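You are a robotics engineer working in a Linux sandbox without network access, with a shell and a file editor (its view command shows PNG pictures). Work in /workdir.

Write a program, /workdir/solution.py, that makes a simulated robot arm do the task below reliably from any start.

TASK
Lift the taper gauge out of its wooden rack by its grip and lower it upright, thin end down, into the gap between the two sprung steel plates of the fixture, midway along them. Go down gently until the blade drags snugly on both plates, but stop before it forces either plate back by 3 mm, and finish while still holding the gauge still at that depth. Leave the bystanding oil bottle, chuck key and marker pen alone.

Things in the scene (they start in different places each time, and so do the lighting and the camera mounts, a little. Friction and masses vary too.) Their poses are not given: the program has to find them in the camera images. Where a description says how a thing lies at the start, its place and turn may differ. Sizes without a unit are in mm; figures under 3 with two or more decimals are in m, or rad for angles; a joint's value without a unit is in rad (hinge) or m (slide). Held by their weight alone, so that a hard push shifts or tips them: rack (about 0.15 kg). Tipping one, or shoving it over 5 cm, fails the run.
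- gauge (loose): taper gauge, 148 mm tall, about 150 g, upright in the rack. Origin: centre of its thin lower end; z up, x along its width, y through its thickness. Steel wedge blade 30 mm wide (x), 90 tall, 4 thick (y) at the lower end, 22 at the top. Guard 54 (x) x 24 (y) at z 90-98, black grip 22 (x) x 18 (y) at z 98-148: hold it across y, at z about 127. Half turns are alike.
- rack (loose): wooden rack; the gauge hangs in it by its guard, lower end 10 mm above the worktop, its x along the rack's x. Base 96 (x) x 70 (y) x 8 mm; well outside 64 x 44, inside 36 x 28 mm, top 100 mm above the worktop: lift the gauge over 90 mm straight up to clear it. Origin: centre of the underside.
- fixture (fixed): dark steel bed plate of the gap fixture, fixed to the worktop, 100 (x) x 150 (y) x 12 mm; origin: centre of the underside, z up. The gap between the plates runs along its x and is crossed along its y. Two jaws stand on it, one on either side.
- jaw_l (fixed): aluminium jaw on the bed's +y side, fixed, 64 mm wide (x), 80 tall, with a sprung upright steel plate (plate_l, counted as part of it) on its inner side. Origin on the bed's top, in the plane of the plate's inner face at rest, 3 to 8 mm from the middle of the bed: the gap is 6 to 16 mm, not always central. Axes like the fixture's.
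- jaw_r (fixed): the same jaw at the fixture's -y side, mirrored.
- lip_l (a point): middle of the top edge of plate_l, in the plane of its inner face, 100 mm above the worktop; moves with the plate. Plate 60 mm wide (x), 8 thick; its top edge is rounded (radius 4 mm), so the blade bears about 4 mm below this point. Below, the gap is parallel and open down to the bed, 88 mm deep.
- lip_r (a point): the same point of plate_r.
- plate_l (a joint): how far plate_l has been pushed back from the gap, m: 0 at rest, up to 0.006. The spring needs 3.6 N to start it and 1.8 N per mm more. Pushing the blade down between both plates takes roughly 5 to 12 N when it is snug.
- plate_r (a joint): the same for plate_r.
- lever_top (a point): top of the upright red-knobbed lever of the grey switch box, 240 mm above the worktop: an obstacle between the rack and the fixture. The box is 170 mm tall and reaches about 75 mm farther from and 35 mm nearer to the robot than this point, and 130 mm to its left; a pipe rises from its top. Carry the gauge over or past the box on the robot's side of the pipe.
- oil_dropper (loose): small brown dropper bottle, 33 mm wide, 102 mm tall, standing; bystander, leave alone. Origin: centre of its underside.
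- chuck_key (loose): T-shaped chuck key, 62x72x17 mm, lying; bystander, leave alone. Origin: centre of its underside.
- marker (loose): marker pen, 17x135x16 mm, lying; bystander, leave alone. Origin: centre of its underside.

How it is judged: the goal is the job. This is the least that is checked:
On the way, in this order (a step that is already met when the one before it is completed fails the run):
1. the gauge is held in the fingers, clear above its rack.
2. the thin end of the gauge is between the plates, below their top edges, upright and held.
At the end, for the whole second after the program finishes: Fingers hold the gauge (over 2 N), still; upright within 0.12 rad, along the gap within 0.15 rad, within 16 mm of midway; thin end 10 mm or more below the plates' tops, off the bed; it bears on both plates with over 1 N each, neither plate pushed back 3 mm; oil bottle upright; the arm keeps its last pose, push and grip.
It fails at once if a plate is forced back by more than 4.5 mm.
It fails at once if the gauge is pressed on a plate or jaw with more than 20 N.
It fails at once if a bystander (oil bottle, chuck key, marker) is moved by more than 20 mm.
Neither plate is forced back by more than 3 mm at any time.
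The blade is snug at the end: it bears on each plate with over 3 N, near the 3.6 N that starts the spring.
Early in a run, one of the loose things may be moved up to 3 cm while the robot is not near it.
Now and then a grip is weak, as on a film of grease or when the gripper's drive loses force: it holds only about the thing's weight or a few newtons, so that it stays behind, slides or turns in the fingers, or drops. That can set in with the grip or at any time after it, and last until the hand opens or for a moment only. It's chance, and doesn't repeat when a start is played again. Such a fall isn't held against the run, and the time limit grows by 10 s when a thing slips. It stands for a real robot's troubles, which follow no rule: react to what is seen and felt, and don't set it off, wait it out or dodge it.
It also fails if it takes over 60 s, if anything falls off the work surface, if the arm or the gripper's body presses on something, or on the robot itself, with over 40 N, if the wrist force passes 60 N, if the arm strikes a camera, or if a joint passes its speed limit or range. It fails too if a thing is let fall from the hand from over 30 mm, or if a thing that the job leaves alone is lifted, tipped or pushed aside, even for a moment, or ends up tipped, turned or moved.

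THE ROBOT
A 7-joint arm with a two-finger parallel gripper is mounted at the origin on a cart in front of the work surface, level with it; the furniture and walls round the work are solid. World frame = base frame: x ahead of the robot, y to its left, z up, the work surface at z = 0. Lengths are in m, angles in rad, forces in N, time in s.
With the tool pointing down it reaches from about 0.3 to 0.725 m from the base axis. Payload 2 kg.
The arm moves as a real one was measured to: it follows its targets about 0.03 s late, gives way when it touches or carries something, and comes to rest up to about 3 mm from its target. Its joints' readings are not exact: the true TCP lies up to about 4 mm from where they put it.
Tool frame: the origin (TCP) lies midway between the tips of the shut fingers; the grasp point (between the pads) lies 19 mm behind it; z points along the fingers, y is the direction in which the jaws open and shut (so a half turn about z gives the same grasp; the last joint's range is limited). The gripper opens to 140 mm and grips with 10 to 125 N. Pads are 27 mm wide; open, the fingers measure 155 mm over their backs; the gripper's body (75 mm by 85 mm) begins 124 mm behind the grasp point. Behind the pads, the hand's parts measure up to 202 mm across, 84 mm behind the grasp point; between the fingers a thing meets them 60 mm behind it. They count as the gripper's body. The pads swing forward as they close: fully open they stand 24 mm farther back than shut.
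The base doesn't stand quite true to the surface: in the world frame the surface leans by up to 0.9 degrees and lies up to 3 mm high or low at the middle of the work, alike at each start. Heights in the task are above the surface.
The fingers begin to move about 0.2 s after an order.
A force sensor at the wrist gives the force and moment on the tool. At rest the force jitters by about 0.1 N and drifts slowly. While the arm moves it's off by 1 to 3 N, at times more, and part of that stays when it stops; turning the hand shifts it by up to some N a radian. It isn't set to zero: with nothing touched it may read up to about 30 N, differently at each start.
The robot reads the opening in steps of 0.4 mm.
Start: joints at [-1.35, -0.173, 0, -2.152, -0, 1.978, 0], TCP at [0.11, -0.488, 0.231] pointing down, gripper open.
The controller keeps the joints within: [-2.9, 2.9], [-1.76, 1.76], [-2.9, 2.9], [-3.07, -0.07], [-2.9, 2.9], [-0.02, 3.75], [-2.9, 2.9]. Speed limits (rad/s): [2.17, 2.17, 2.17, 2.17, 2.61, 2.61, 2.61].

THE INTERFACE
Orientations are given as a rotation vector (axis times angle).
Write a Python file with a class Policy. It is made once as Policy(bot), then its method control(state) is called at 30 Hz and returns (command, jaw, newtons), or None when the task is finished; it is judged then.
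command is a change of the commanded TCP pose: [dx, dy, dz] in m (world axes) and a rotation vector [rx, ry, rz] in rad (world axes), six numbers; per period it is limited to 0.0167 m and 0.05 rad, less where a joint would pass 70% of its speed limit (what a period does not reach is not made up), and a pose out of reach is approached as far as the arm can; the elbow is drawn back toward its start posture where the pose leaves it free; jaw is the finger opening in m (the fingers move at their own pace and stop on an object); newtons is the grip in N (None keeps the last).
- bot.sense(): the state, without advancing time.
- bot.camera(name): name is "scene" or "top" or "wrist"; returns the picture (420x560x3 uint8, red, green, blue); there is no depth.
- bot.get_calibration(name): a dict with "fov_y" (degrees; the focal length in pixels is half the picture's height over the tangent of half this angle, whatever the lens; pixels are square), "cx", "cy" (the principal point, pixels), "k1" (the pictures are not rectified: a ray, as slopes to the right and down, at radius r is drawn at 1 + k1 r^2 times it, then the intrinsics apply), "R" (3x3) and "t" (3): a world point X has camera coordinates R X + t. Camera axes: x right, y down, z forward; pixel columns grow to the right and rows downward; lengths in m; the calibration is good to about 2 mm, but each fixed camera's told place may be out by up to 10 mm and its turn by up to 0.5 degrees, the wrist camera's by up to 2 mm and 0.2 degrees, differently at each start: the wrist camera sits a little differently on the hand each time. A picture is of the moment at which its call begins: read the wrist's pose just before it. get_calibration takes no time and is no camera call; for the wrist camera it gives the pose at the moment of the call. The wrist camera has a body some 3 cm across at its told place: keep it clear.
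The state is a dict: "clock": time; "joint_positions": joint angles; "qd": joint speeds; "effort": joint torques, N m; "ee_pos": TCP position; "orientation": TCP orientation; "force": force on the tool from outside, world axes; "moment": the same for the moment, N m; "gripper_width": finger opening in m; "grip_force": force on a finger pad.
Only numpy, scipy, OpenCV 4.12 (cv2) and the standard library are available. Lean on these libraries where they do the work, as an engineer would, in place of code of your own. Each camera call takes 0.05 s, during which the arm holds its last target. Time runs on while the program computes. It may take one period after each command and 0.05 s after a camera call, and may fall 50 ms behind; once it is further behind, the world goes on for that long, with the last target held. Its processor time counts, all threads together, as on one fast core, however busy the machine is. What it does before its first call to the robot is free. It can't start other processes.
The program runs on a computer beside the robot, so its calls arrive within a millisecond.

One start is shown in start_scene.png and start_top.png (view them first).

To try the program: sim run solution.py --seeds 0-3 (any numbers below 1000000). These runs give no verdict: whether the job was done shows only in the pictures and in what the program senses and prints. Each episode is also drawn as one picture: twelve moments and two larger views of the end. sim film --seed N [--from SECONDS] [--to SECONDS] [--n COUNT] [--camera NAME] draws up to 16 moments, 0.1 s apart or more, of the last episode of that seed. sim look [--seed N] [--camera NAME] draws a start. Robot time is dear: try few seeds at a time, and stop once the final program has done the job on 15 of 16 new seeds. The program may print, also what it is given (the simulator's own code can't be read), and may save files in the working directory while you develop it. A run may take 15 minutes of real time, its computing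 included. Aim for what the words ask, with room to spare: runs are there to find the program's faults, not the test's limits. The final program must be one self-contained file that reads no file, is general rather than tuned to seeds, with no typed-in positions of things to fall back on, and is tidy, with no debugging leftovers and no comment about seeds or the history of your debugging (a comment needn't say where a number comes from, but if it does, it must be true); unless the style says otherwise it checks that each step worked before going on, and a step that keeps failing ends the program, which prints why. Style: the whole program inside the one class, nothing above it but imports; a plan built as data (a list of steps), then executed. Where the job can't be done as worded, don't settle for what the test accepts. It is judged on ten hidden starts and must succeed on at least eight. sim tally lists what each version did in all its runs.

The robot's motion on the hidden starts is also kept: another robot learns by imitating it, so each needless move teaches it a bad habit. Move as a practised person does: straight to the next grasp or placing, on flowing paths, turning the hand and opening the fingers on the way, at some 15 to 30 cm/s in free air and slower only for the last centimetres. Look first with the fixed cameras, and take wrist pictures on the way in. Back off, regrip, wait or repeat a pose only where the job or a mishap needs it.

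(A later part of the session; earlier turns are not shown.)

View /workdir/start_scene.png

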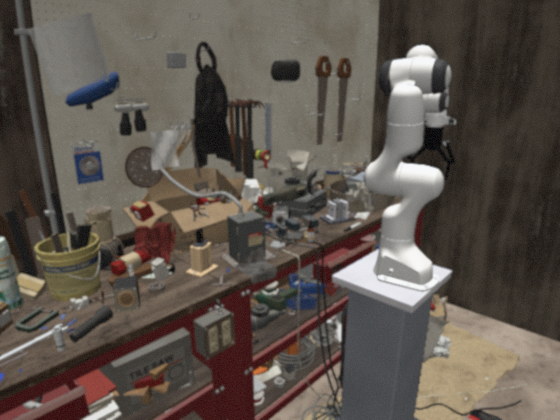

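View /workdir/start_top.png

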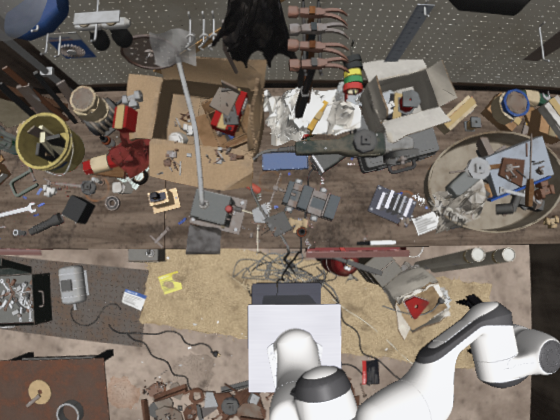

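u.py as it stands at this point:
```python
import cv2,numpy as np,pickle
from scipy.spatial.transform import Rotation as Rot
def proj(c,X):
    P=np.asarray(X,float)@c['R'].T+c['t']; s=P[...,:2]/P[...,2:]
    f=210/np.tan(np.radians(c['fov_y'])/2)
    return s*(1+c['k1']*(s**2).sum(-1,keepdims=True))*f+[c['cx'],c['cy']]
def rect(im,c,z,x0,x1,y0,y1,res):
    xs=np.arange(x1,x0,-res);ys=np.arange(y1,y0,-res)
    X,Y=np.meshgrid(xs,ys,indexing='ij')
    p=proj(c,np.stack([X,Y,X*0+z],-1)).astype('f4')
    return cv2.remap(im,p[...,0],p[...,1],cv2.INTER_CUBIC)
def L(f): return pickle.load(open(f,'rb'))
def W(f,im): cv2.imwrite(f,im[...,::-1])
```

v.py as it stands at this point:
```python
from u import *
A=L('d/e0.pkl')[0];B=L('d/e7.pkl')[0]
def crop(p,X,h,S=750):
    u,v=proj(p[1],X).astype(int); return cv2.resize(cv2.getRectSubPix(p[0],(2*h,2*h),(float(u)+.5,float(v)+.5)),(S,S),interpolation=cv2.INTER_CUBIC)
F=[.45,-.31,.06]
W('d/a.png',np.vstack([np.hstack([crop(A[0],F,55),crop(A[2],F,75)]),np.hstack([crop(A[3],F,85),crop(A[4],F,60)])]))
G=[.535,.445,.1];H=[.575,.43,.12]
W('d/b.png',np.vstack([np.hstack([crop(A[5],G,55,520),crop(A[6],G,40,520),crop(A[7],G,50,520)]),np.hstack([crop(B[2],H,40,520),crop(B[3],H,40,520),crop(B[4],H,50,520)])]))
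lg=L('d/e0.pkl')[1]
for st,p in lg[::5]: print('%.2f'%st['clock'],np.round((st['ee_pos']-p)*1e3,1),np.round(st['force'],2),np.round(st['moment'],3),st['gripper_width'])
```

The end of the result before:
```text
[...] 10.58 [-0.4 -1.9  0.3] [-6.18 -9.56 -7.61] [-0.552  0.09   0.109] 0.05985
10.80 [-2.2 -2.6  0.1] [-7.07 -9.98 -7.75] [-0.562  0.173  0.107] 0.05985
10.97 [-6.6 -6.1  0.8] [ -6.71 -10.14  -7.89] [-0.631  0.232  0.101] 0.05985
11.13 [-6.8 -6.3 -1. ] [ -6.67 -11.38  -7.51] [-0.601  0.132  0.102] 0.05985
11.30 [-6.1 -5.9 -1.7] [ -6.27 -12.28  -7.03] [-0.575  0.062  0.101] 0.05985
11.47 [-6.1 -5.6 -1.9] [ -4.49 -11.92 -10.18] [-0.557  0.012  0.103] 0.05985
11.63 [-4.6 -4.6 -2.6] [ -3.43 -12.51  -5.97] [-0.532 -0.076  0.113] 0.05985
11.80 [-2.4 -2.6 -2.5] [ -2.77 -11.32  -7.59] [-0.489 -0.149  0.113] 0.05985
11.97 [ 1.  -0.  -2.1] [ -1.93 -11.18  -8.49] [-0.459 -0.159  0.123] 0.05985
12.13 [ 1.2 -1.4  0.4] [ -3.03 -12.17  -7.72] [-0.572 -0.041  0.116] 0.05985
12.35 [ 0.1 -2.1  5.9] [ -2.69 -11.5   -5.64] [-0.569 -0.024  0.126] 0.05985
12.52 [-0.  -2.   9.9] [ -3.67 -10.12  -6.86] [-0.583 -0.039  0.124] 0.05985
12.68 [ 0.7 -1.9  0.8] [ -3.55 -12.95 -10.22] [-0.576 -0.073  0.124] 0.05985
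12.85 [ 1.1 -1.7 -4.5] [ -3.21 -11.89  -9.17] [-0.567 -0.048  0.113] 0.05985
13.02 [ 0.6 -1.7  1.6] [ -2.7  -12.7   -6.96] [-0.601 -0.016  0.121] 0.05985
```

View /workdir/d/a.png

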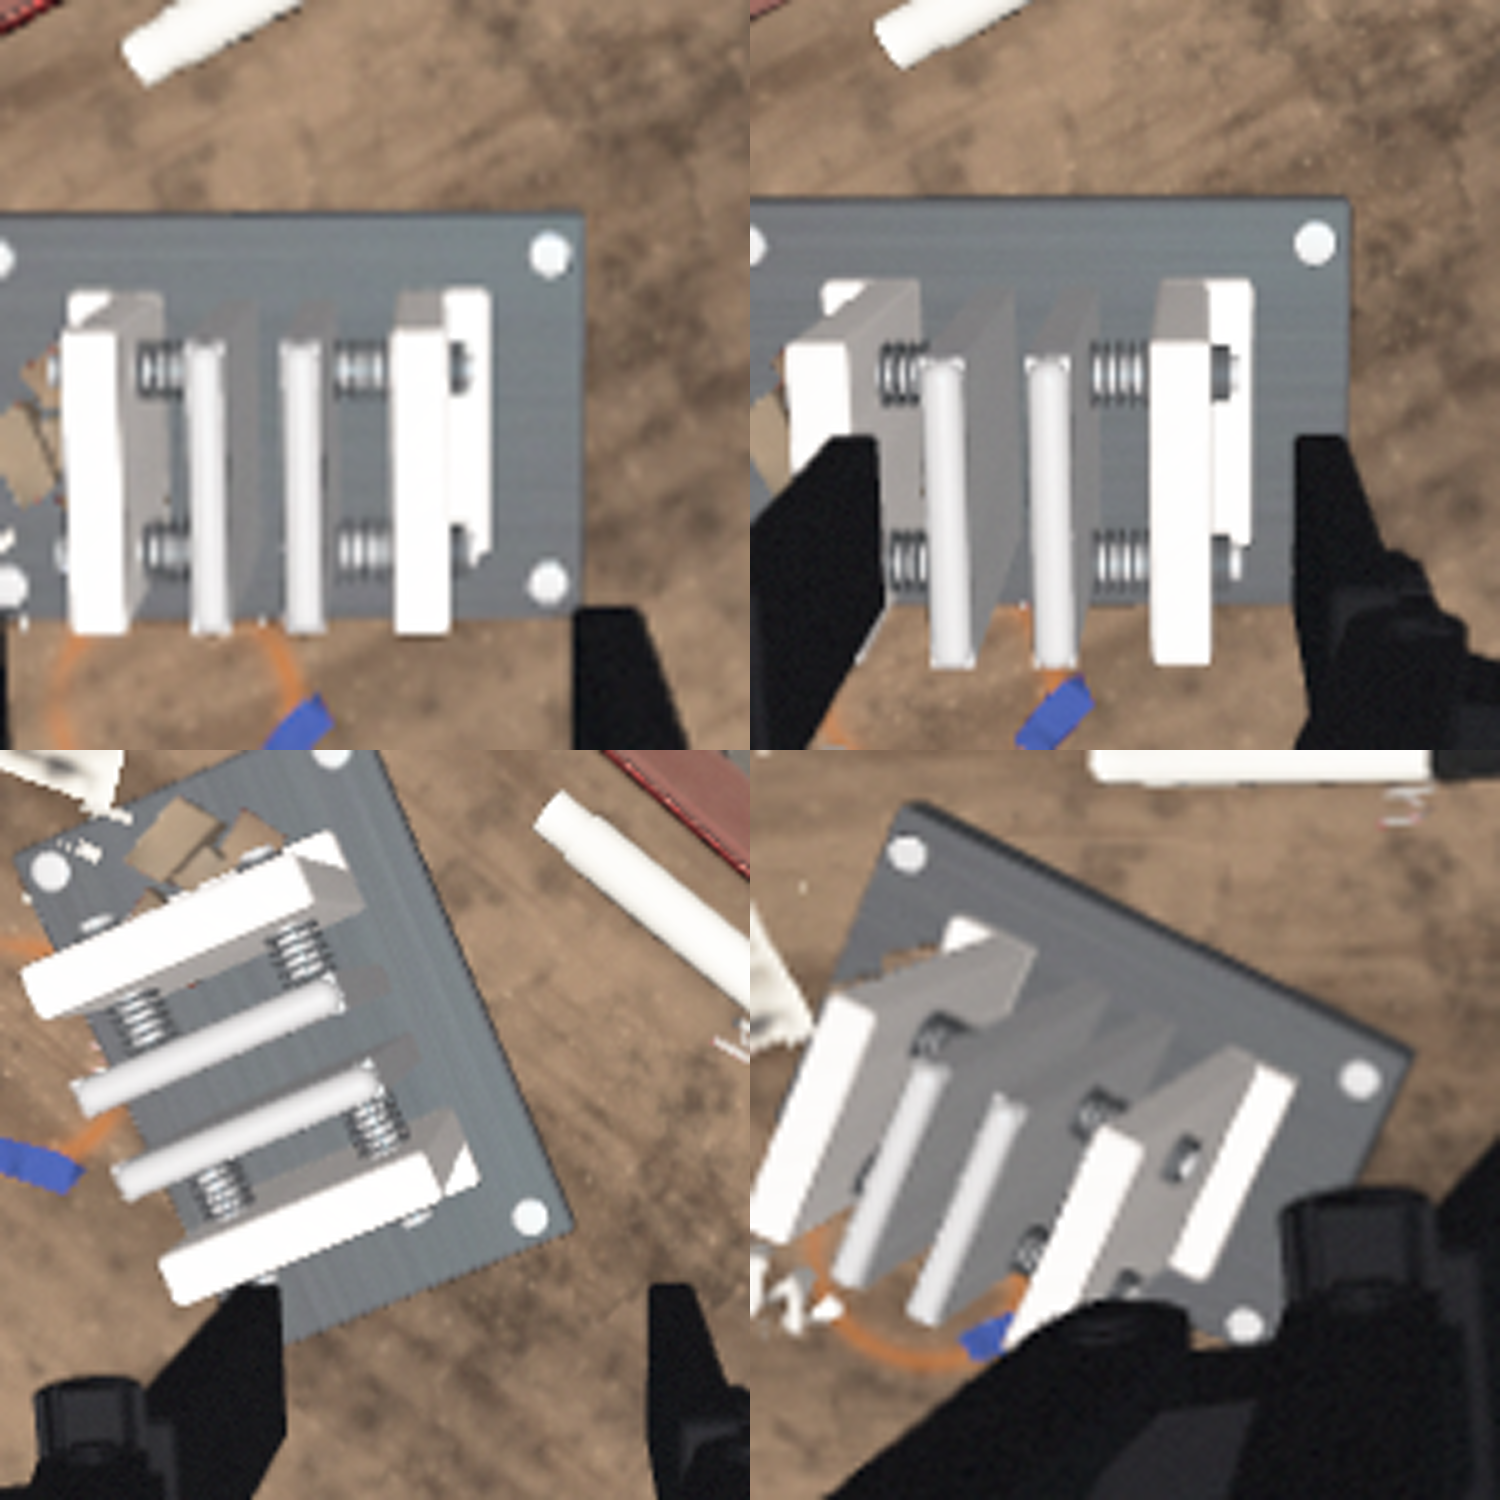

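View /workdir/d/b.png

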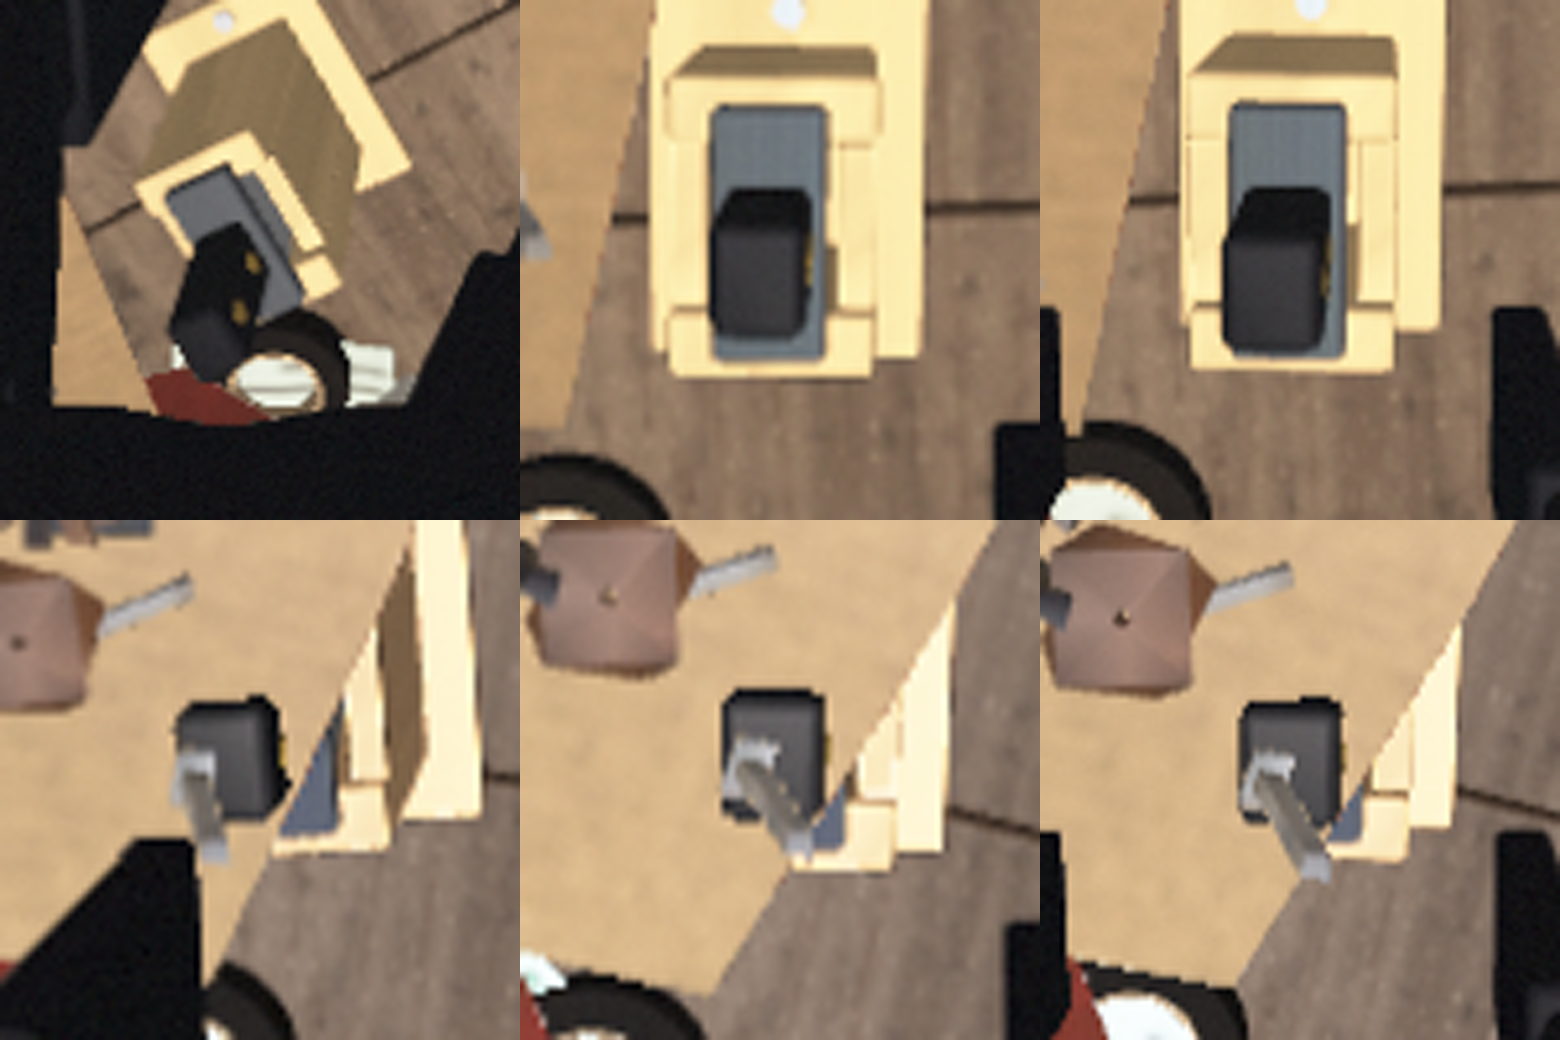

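```bash
cd /workdir; cat > v.py <<'E'
from u import *
from scipy.ndimage import map_coordinates
A=L('d/e0.pkl')[0];B=L('d/e7.pkl')[0]
def loc(p,c0,yaw,z,h=.085,res=.00034):
    g=np.arange(h,-h,-res);X,Y=np.meshgrid(g,g,indexing='ij')
    P=np.stack([X,Y,X*0+z],-1)@Rot.from_euler('z',yaw,degrees=True).as_matrix().T+[*c0,0]
    q=proj(p[1],P).astype('f4');im=cv2.remap(p[0],q[...,0],q[...,1],cv2.INTER_CUBIC)
    for a in np.arange(-.08,.081,.01):
        for b in np.arange(-.08,.081,.01):
            cv2.circle(im,(int(round((h-a)/res)),int(round((h-b)/res))),1,(255,0,0) if abs(a*b)>1e-9 else (0,255,0),-1)
    return im[:500,:500]
W('d/a.png',np.vstack([np.hstack([loc(A[i],(.45,-.31),-28,z) for i in (0,3,4)]) for z in (.092,.012)]+[np.hstack([loc(A[i],(.535,.45),88,.1) for i in (5,6,7)])]))
E
python3 v.py
```

View /workdir/d/a.png

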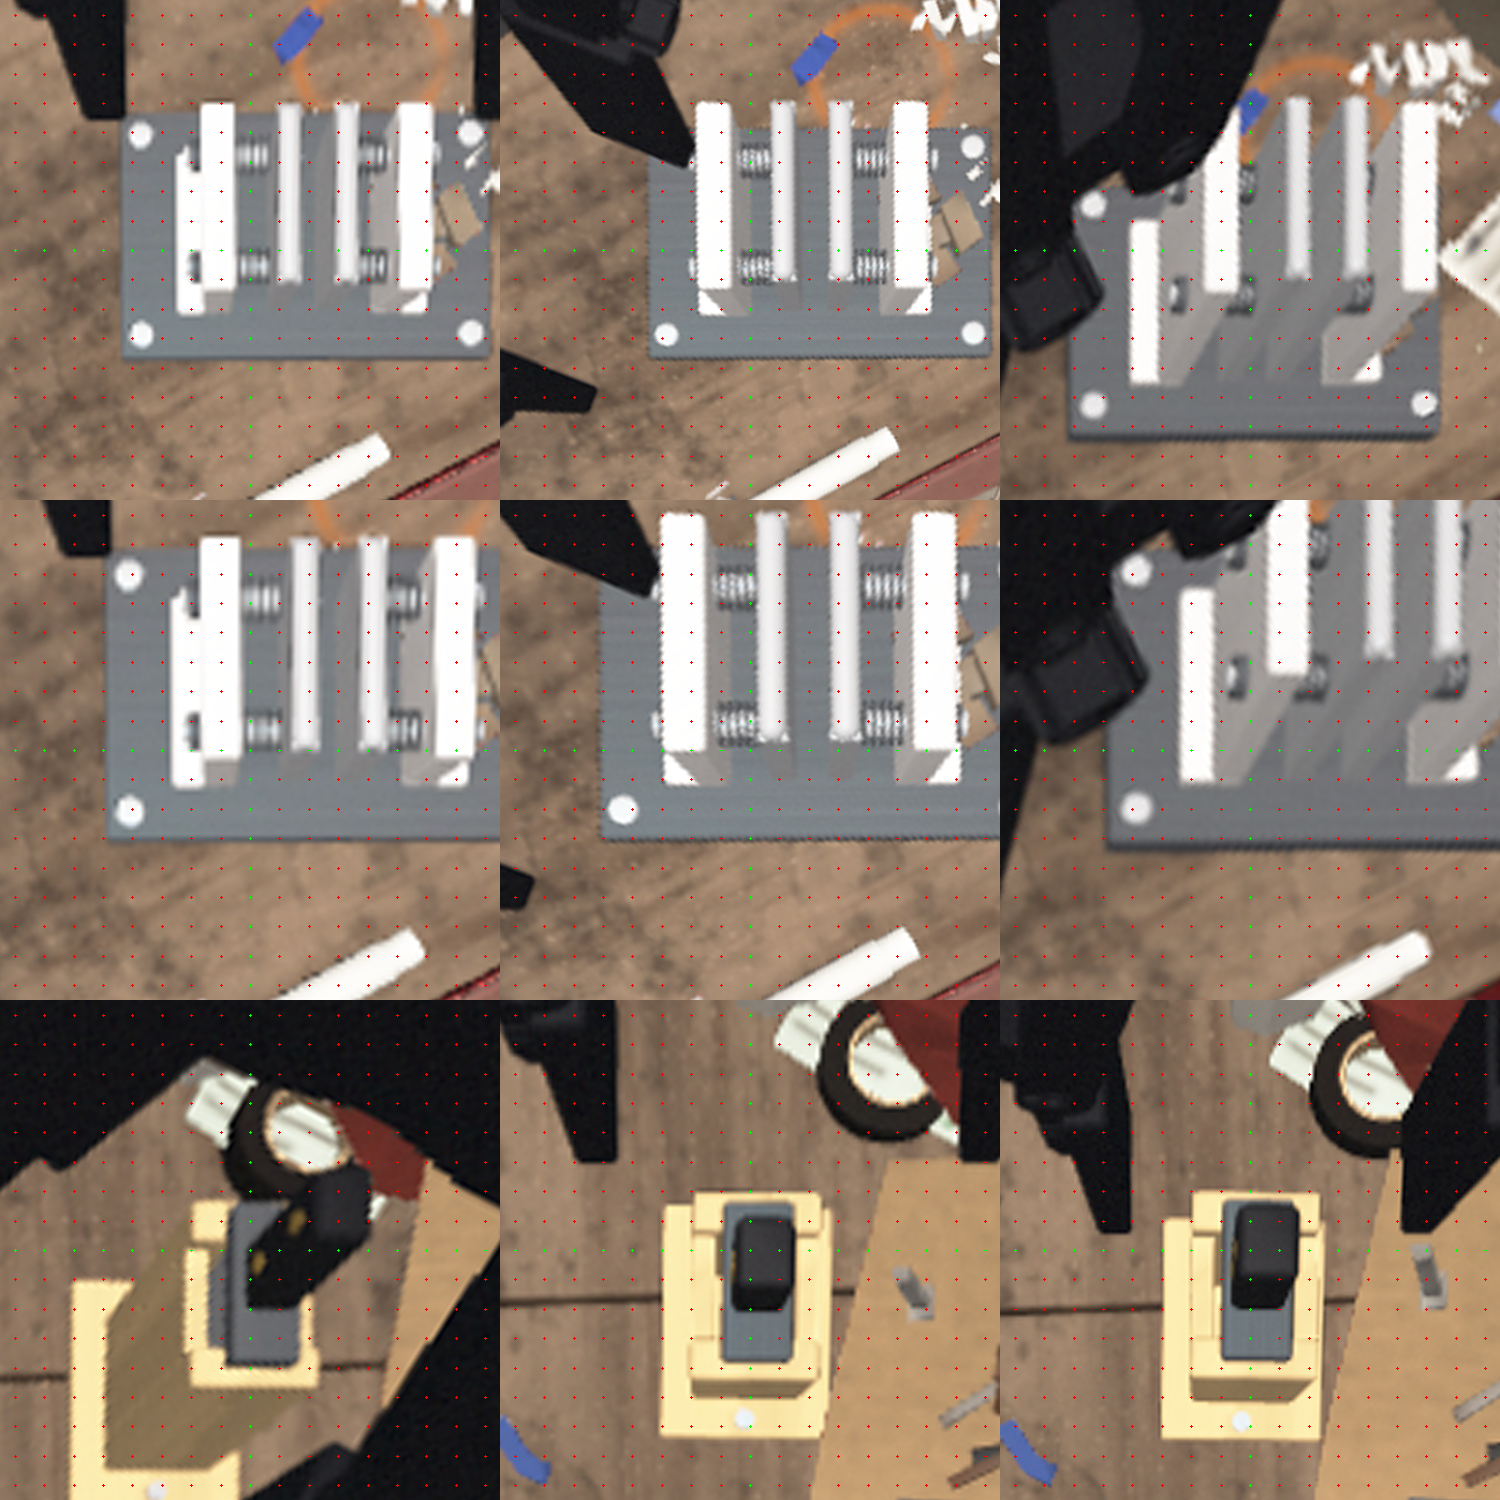

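```bash
cd /workdir; cat > vis.py <<'E'
import itertools
from types import SimpleNamespace

import cv2
import numpy as np
from scipy import ndimage
from scipy.spatial.transform import Rotation


class Policy:
    # ---- Shapes ----
    # One block a row, in mm: x from, to; y from, to; z from, to; how much thinner each y face is at
    # the bottom; the way it moves when the gap widens; brightness of its top and of its sides.
    GAUGE = [(-15, 15, -11, 11, 0, 90, 9, 0, .40, .40),
             (-27, 27, -12, 12, 90, 98, 0, 0, .35, .20),
             (-11, 11, -9, 9, 98, 148, 0, 0, .10, .05)]
    RACK = [(-48, 48, -35, 35, 0, 8, 0, 0, .95, .50),
            (-32, -18, -22, 22, 8, 100, 0, 0, .95, .55),
            (18, 32, -22, 22, 8, 100, 0, 0, .95, .55),
            (-18, 18, -22, -14, 8, 88, 0, 0, .95, .55),
            (-18, 18, 14, 22, 8, 88, 0, 0, .95, .55),
            (-27, 27, -12, 12, 100, 108, 0, 0, .35, .20),
            (-11, 11, -9, 9, 108, 158, 0, 0, .10, .05)]
    JAWS = [(-30, 30, 0, 8, 12, 97, 0, 1, .85, .55),
            (-30, 30, -8, 0, 12, 97, 0, -1, .85, .55),
            (-32, 32, 22, 34, 12, 92, 0, 1, .95, .60),
            (-32, 32, -34, -22, 12, 92, 0, -1, .95, .60),
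            (-32, 32, 34, 46, 12, 22, 0, 1, .95, .60),
            (-32, 32, -46, -34, 12, 22, 0, -1, .95, .60)]
    BED = [(-50, 50, -75, 75, 0, 12, 0, 0, .55, .25)]

    @staticmethod
    def make_model(blocks, colour, ground, spacing):
        """Face planes and edge samples of some blocks, seen through a colour mix on a given ground."""
        table = np.array(blocks, float)
        normals, offsets, points, tangents, owners = [], [], [], [], []
        for i, (x0, x1, y0, y1, z0, z1, thin) in enumerate(table[:, :7] / 1000):
            slope = thin / (z1 - z0)
            normals.append([(0, 0, 1), (0, 0, -1), (1, 0, 0), (-1, 0, 0), (0, 1, -slope), (0, -1, -slope)])
            offsets.append([z1, -z0, x1, -x0, y1 - slope * z1, -y0 - slope * z1])
            corners = np.array([(x, y, z) for x in (x0, x1) for z, cut in ((z0, thin), (z1, 0))
                                for y in (y0 + cut, y1 - cut)])
            for a, b in itertools.combinations(range(8), 2):
                if a ^ b in (1, 2, 4):
                    edge = corners[b] - corners[a]
                    count = max(1, round(np.linalg.norm(edge) / spacing))
                    points += [corners[a] + edge * (k + 1) / (count + 1) for k in range(count)]
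                    tangents += [edge / np.linalg.norm(edge)] * count
                    owners += [i] * count
        shifts = table[:, 7:8] * (0, .5, 0)
        return SimpleNamespace(normals=np.array(normals), offsets=np.array(offsets), shifts=shifts,
                               tones=table[:, [8, 9, 9, 9, 9, 9]], ground=ground, colour=np.float32(colour),
                               points=np.array(points), tangents=np.array(tangents), point_shifts=shifts[owners])

    @staticmethod
    def make_view(picture, calibration):
        focal = picture.shape[0] / 2 / np.tan(np.radians(calibration["fov_y"]) / 2)
        return SimpleNamespace(picture=picture.astype(np.float32), focal=float(focal), k1=float(calibration["k1"]),
                               centre=(float(calibration["cx"]), float(calibration["cy"])),
                               R=np.array(calibration["R"]), t=np.array(calibration["t"]))

    @staticmethod
    def to_pixels(view, x, y, z):
        """Pixel columns and rows of points given in camera coordinates."""
        right, down = x / z, y / z
        gain = view.focal * (1 + view.k1 * np.minimum(right * right + down * down, 2))
        return right * gain + view.centre[0], down * gain + view.centre[1]

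    def project(self, view, points):
        return np.stack(self.to_pixels(view, *(points @ view.R.T + view.t).T), -1)

    @staticmethod
    def turn_of(pose):
        return Rotation.from_euler("xyz", pose[3:6]).as_matrix()

    def place(self, model, pose, chosen):
        return (model.points[chosen] + pose[6] * model.point_shifts[chosen]) @ self.turn_of(pose).T + pose[:3]

    def outline(self, model, pose, view):
        """Which edge samples show in a view, and for each the picture direction from dark to bright."""
        turn = self.turn_of(pose)
        eye = turn.T @ (-view.R.T @ view.t - pose[:3])
        rays = model.points + pose[6] * model.point_shifts - eye
        aside = np.cross(rays, model.tangents)
        aside *= 1e-4 / np.linalg.norm(aside, axis=1, keepdims=True)
        room = model.offsets + np.einsum("bfk,bk->bf", model.normals, pose[6] * model.shifts - eye)
        rate = model.normals @ np.vstack([rays + aside, rays - aside]).T + 1e-12
        reach = room[..., None] / rate
        entries = np.where(rate < 0, reach, -np.inf)
        depth = entries.max(1)
        depth[depth > np.where(rate > 0, reach, np.inf).min(1)] = np.inf
        block, ray = depth.argmin(0), np.arange(depth.shape[1])
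        tone = model.tones[block, entries[block, :, ray].argmax(1)]
        contrast = np.subtract(*np.where(np.isfinite(depth[block, ray]), tone, model.ground).reshape(2, -1))
        chosen = np.flatnonzero(abs(contrast) > .12)
        points = self.place(model, pose, chosen)
        pixels = self.project(view, points)
        along = self.project(view, points + 1e-3 * model.tangents[chosen] @ turn.T) - pixels
        across = along[:, ::-1] * (-1, 1) * np.sign(contrast[chosen, None])
        return chosen, across / np.linalg.norm(across, axis=1, keepdims=True)

    @staticmethod
    def sample(image, columns, rows):
        return cv2.remap(image, np.asarray(columns, np.float32), np.asarray(rows, np.float32), cv2.INTER_LINEAR)

    def score_poses(self, model, view, guess, places, yaws, blur):
        """How well the model's outline meets the picture's edges, for each yaw and place (x, y)."""
        smooth = cv2.GaussianBlur(np.log(np.maximum(view.picture @ model.colour, 0) + 30), (0, 0), blur)
        slope = np.dstack([cv2.Sobel(smooth, -1, 1, 0), cv2.Sobel(smooth, -1, 0, 1)]) * (blur / 8)
        slope /= cv2.magnitude(slope[..., 0], slope[..., 1])[..., None] + .03
        scores = np.zeros((len(yaws), len(places)))
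        tiles = (places - places.min(0)) // .2 @ (100, 1)
        for tile in np.unique(tiles):
            inside = tiles == tile
            middle = places[inside].mean(0)
            steps = np.float32(view.R[:, :2] @ (places[inside] - middle).T)
            for k, yaw in enumerate(yaws):
                pose = np.r_[middle, guess[2:5], yaw, guess[6]]
                chosen, across = self.outline(model, pose, view)
                seen = np.float32(self.place(model, pose, chosen) @ view.R.T + view.t).T
                found = self.sample(slope, *self.to_pixels(view, *(seen[:, :, None] + steps[:, None])))
                match = (found @ np.float32(across)[..., None])[..., 0]
                scores[k, inside] = (match * match * match).mean(0)
        return scores

    def find_edges(self, image, pixels, across, reach):
        """Distance from each pixel to the nearest strong rise in brightness, and whether there is one."""
        steps = np.arange(-reach - 1, reach + 1.1, .5)
        line = pixels[:, None] + steps[:, None] * across[:, None]
        profile = self.sample(image, line[..., 0], line[..., 1])
        rise = np.nan_to_num(profile[:, 2:] - profile[:, :-2])
        steps, rows = steps[1:-1], np.arange(len(pixels))
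        best = (rise / (1 + (steps / reach) ** 2))[:, 1:-1].argmax(1) + 1
        before, peak, after = (rise[rows, best + k] for k in (-1, 0, 1))
        found = (peak > 5) & (peak >= np.maximum(before, after)) & np.isfinite(profile).all(1)
        found &= (pixels > reach + 2).all(1) & (pixels < np.array(image.shape[::-1]) - reach - 3).all(1)
        return steps[best] + .25 * (after - before) / np.maximum(2 * peak - before - after, 1e-3), found

    def fit(self, model, view, start, prior, covariance, hidden=None):
        """Pull the outline onto the picture's edges: pose, covariance and the share of the outline found."""
        image = cv2.GaussianBlur(view.picture @ model.colour, (0, 0), .6)
        if hidden is not None:
            image[hidden] = np.nan
        pose, known, bleed = start.copy(), np.linalg.inv(covariance), 0.
        for reach in (4, 3, 2, 2):
            chosen, across = self.outline(model, pose, view)
            pixels = self.project(view, self.place(model, pose, chosen))
            miss, found = self.find_edges(image, pixels, across, reach)
            moved = [self.project(view, self.place(model, pose + d, chosen)) for d in 1e-5 * np.eye(7)]
            # The last unknown is how far bright faces bleed over their edges, in pixels.
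            jacobian = np.c_[((moved - pixels) * across).sum(2).T / 1e-5, np.ones(len(chosen))]
            change = np.r_[np.zeros(7), bleed]
            for _ in range(4):
                weights = found / (1 + ((miss - jacobian @ change) / (reach ** 2 / 10)) ** 2) / .6 ** 2
                information = jacobian.T * weights @ jacobian + linalg.block_diag(known, 10)
                change = np.linalg.solve(information, jacobian.T * weights @ miss + np.r_[known @ (prior - pose), 0])
            pose, bleed = pose + change[:7], change[7]
        share = np.mean(found & (abs(miss - jacobian @ change) < .7))
        return pose, np.linalg.inv(information)[:7, :7], share
from scipy import linalg
E
cat >> u.py <<'E'
def draw(P,m,pose,v,h=60,S=400):
    ch,ac=P.outline(m,pose,v);px=P.project(v,P.place(m,pose,ch));c=np.round((px.min(0)+px.max(0))/2);k=S/(2*h)
    M=np.array([[k,0,S/2-k*c[0]],[0,k,S/2-k*c[1]]])
    im=cv2.warpAffine(v.picture.astype('u1'),M,(S,S),flags=cv2.INTER_CUBIC)
    for p,a in zip(px,ac):
        q=M@[*p,1];cv2.line(im,tuple(np.round(q).astype(int)),tuple(np.round(q+4*a).astype(int)),(0,160,0));cv2.circle(im,tuple(np.round(q).astype(int)),1,(255,0,0),-1)
    return im
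def grid(o,n):
    o=list(o)+[o[0]*0]*(-len(o)%n); return np.vstack([np.hstack(o[i:i+n]) for i in range(0,len(o),n)])
np.set_printoptions(suppress=True,precision=4,linewidth=200)
E
cat > t1.py <<'E'
from u import *; from vis import *; import time
cv2.setNumThreads(1)
P=Policy()
rack=P.make_model(P.RACK,(.7,.5,-.2),.38,.016); fx=P.make_model(P.JAWS+P.BED,(-.8,.3,1.5),.3,.02)
X,Y=np.mgrid[.33:.70:.004,-.64:.64:.004]; pl=np.c_[X.ravel(),Y.ravel()]; yaws=np.arange(-6,6)*np.pi/12
g=np.r_[np.zeros(6),.011]
o=[]
for s in range(8):
    d=L('d/s%d.pkl'%s);top=P.make_view(*d['top']);sc=P.make_view(*d['scene'])
    for m,v in ((rack,top),(rack,sc),(fx,top)):
        t=time.process_time();S=P.score_poses(m,v,g,pl,yaws,1.);k,i=np.unravel_index(S.argmax(),S.shape)
        print(s,pl[i],np.degrees(yaws[k]).round(),S.max().round(3),S[:,np.linalg.norm(pl-pl[i],axis=1)>.012].max().round(3),S[:,np.linalg.norm(pl-pl[i],axis=1)>.06].max().round(3),round(time.process_time()-t,2))
        o.append(draw(P,m,np.r_[pl[i],0,0,0,yaws[k],.011],v,36,260))
W('d/a.png',grid(o,6))
E
OMP_NUM_THREADS=1 python3 t1.py
```

View /workdir/d/a.png

```text
0 [0.542 0.436] -90.0 0.375 0.176 0.161 0.36
0 [0.514 0.44 ] -90.0 0.249 0.166 0.107 0.3
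0 [ 0.458 -0.336] -30.0 0.464 0.276 0.16 0.34
1 [0.482 0.496] 75.0 0.499 0.331 0.156 0.37
1 [0.478 0.5  ] 75.0 0.238 0.199 0.112 0.29
1 [ 0.458 -0.284] 30.0 0.43 0.313 0.161 0.33
2 [0.55  0.424] 60.0 0.384 0.234 0.171 0.35
2 [0.506 0.448] 60.0 0.277 0.242 0.152 0.29
2 [ 0.486 -0.272] -30.0 0.401 0.271 0.181 0.31
3 [0.438 0.44 ] 75.0 0.458 0.315 0.184 0.32
3 [0.442 0.452] -90.0 0.235 0.164 0.128 0.26
3 [ 0.466 -0.348] 0.0 0.457 0.31 0.165 0.29
4 [0.446 0.528] 75.0 0.524 0.335 0.153 0.33
4 [0.442 0.532] 75.0 0.26 0.176 0.113 0.28
4 [ 0.518 -0.292] -30.0 0.428 0.296 0.171 0.31
5 [0.462 0.488] 60.0 0.376 0.199 0.154 0.27
5 [0.462 0.496] 60.0 0.228 0.174 0.126 0.25
5 [ 0.514 -0.328] -15.0 0.469 0.309 0.169 0.31
6 [0.462 0.5  ] 75.0 0.406 0.276 0.16 0.32
6 [0.482 0.508] -90.0 0.222 0.154 0.113 0.27
6 [ 0.49 -0.34] 0.0 0.393 0.285 0.168 0.31
7 [0.574 0.416] -75.0 0.224 0.204 0.204 0.32
7 [0.55  0.428] -75.0 0.24 0.165 0.127 0.27
7 [ 0.494 -0.324] -15.0 0.517 0.327 0.174 0.3
```

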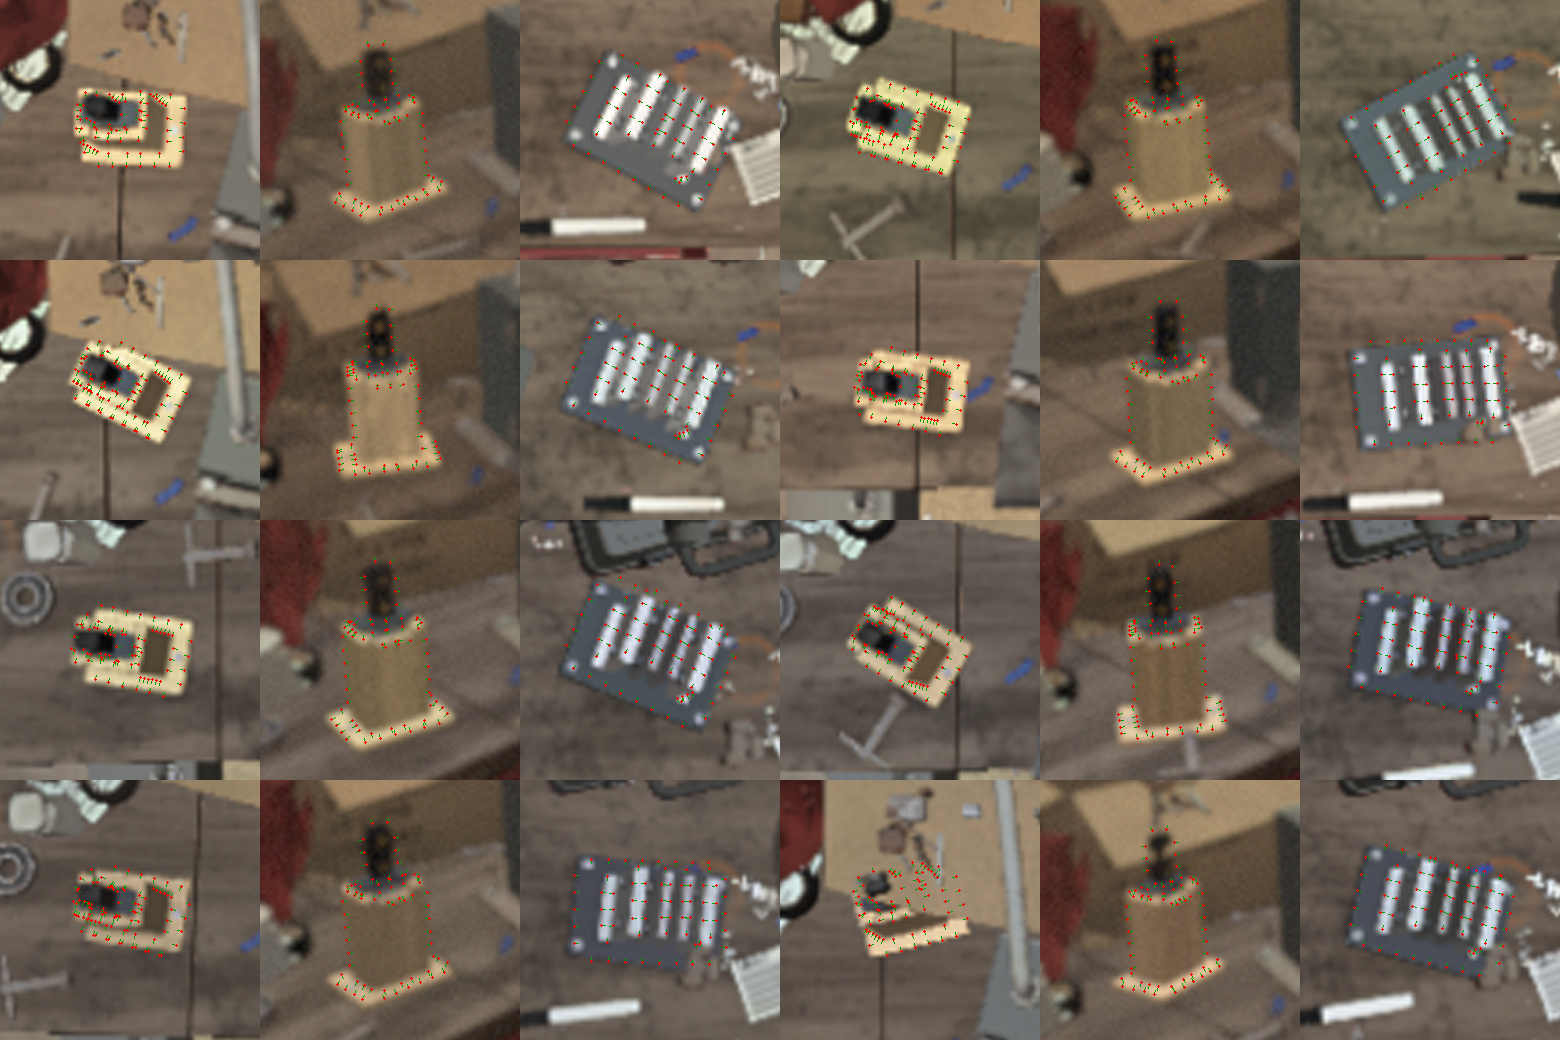

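```bash
cd /workdir; sed -i '$d' vis.py; sed -i 's/from scipy import ndimage/from scipy import linalg, ndimage/' vis.py
cat > t2.py <<'E'
from u import *; from vis import *; import time
cv2.setNumThreads(1)
P=Policy()
A=L('d/e0.pkl')[0];B=L('d/e7.pkl')[0]
rack=P.make_model(P.RACK,(.7,.5,-.2),.38,.006); fx=P.make_model(P.JAWS,(.2,.3,.5),.4,.005)
o=[]
for m,ps,g in ((fx,A[:5],[.458,-.336,0,0,0,-.5,.011]),(rack,A[5:],[.542,.436,0,0,0,1.57,0]),(rack,B[2:],[.574,.416,0,0,0,1.83,0])):
  for p in ps:
    g=np.array(g);v=P.make_view(*p[:2]);t=time.process_time()
    pl=g[:2]+np.mgrid[-.045:.046:.003,-.045:.046:.003].reshape(2,-1).T;yaws=g[5]+np.arange(-2,3)*.1
    S=P.score_poses(m,v,g,pl,yaws,1.5);k,i=np.unravel_index(S.argmax(),S.shape);s=g.copy();s[:2]=pl[i];s[5]=yaws[k];t1=time.process_time()
    q,C,sh=P.fit(m,v,s,s,np.diag(np.square([.02,.02,.006,.01,.01,.2,.004])))
    print(S.max().round(2),q,np.sqrt(np.diag(C)),round(sh,2),round(t1-t,3),round(time.process_time()-t1,3)); o.append(draw(P,m,q,v,60 if m is fx else 45))
W('d/a.png',grid(o,4))
# pipe height
def ray(c,uv):
    f=210/np.tan(np.radians(c['fov_y'])/2);s=cv2.undistortPoints(np.float32([[uv]]),np.array([[f,0,c['cx']],[0,f,c['cy']],[0,0,1]]),np.array([c['k1'],0,0,0]))[0,0]
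    return -c['R'].T@c['t'],c['R'].T@[*s,1]
d=L('d/s0.pkl')
e,r1=ray(d['top'][1],(100+447/4,140+280/4));_,r2=ray(d['top'][1],(100+430/4,140));n=np.cross(r1,r2)
for uv in ((495,420),(480,375),(420,343),(330,355),(250,320)):
    e2,r=ray(d['scene'][1],(110+uv[0]/4,110+uv[1]/4));print(e2+r*((e-e2)@n)/(r@n))
E
OMP_NUM_THREADS=1 python3 t2.py
```

View /workdir/d/a.png

```text
0.34 [ 0.4567 -0.3413 -0.0062 -0.0133 -0.0048 -0.4968  0.0115] [0.0004 0.0004 0.0022 0.0027 0.0056 0.0041 0.0003] 0.5 0.034 0.007
0.28 [ 0.4577 -0.3403 -0.0042 -0.0065 -0.0097 -0.4764  0.0115] [0.0004 0.0003 0.0014 0.0029 0.0051 0.0032 0.0002] 0.46 0.03 0.007
0.25 [ 0.4585 -0.3398 -0.0052  0.     -0.0044 -0.48    0.0119] [0.0003 0.0003 0.0011 0.0025 0.005  0.0027 0.0002] 0.47 0.025 0.007
0.28 [ 0.4597 -0.3392 -0.0071 -0.0048 -0.0097 -0.485   0.0119] [0.0004 0.0002 0.0011 0.002  0.0058 0.0031 0.0002] 0.44 0.024 0.007
0.38 [ 0.4571 -0.3436 -0.0039 -0.0082 -0.0061 -0.4977  0.0115] [0.0007 0.0011 0.0021 0.0033 0.0071 0.0047 0.0003] 0.54 0.023 0.007
0.37 [ 0.5409  0.4379 -0.0085  0.0027  0.013   1.5171  0.    ] [0.0007 0.0007 0.002  0.0037 0.0042 0.0068 0.004 ] 0.54 0.014 0.006
0.37 [ 0.5375  0.4386 -0.0033 -0.0048 -0.0006  1.5181  0.    ] [0.0002 0.0003 0.0015 0.002  0.0029 0.0044 0.004 ] 0.75 0.015 0.006
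0.4 [ 0.5373  0.4393 -0.0052 -0.0057  0.0038  1.5176  0.    ] [0.0002 0.0002 0.0011 0.0017 0.003  0.0042 0.004 ] 0.73 0.015 0.006
0.23 [ 0.5778  0.4205 -0.0038  0.0031 -0.      1.7885  0.    ] [0.0003 0.0011 0.0042 0.0042 0.0043 0.0084 0.004 ] 0.35 0.015 0.006
0.16 [ 0.5746  0.4265 -0.0201  0.0103 -0.0091  1.7918  0.    ] [0.0003 0.0008 0.0029 0.003  0.0071 0.0099 0.004 ] 0.22 0.016 0.006
0.16 [ 0.5764  0.4271 -0.0036  0.0097 -0.0016  1.6729  0.    ] [0.0003 0.0006 0.0025 0.0031 0.0057 0.0106 0.004 ] 0.15 0.016 0.006
[0.4555 0.2842 0.1804]
[0.4763 0.2808 0.2178]
[0.5554 0.2847 0.2359]
[0.683  0.2988 0.2068]
[0.8109 0.3065 0.2252]
```

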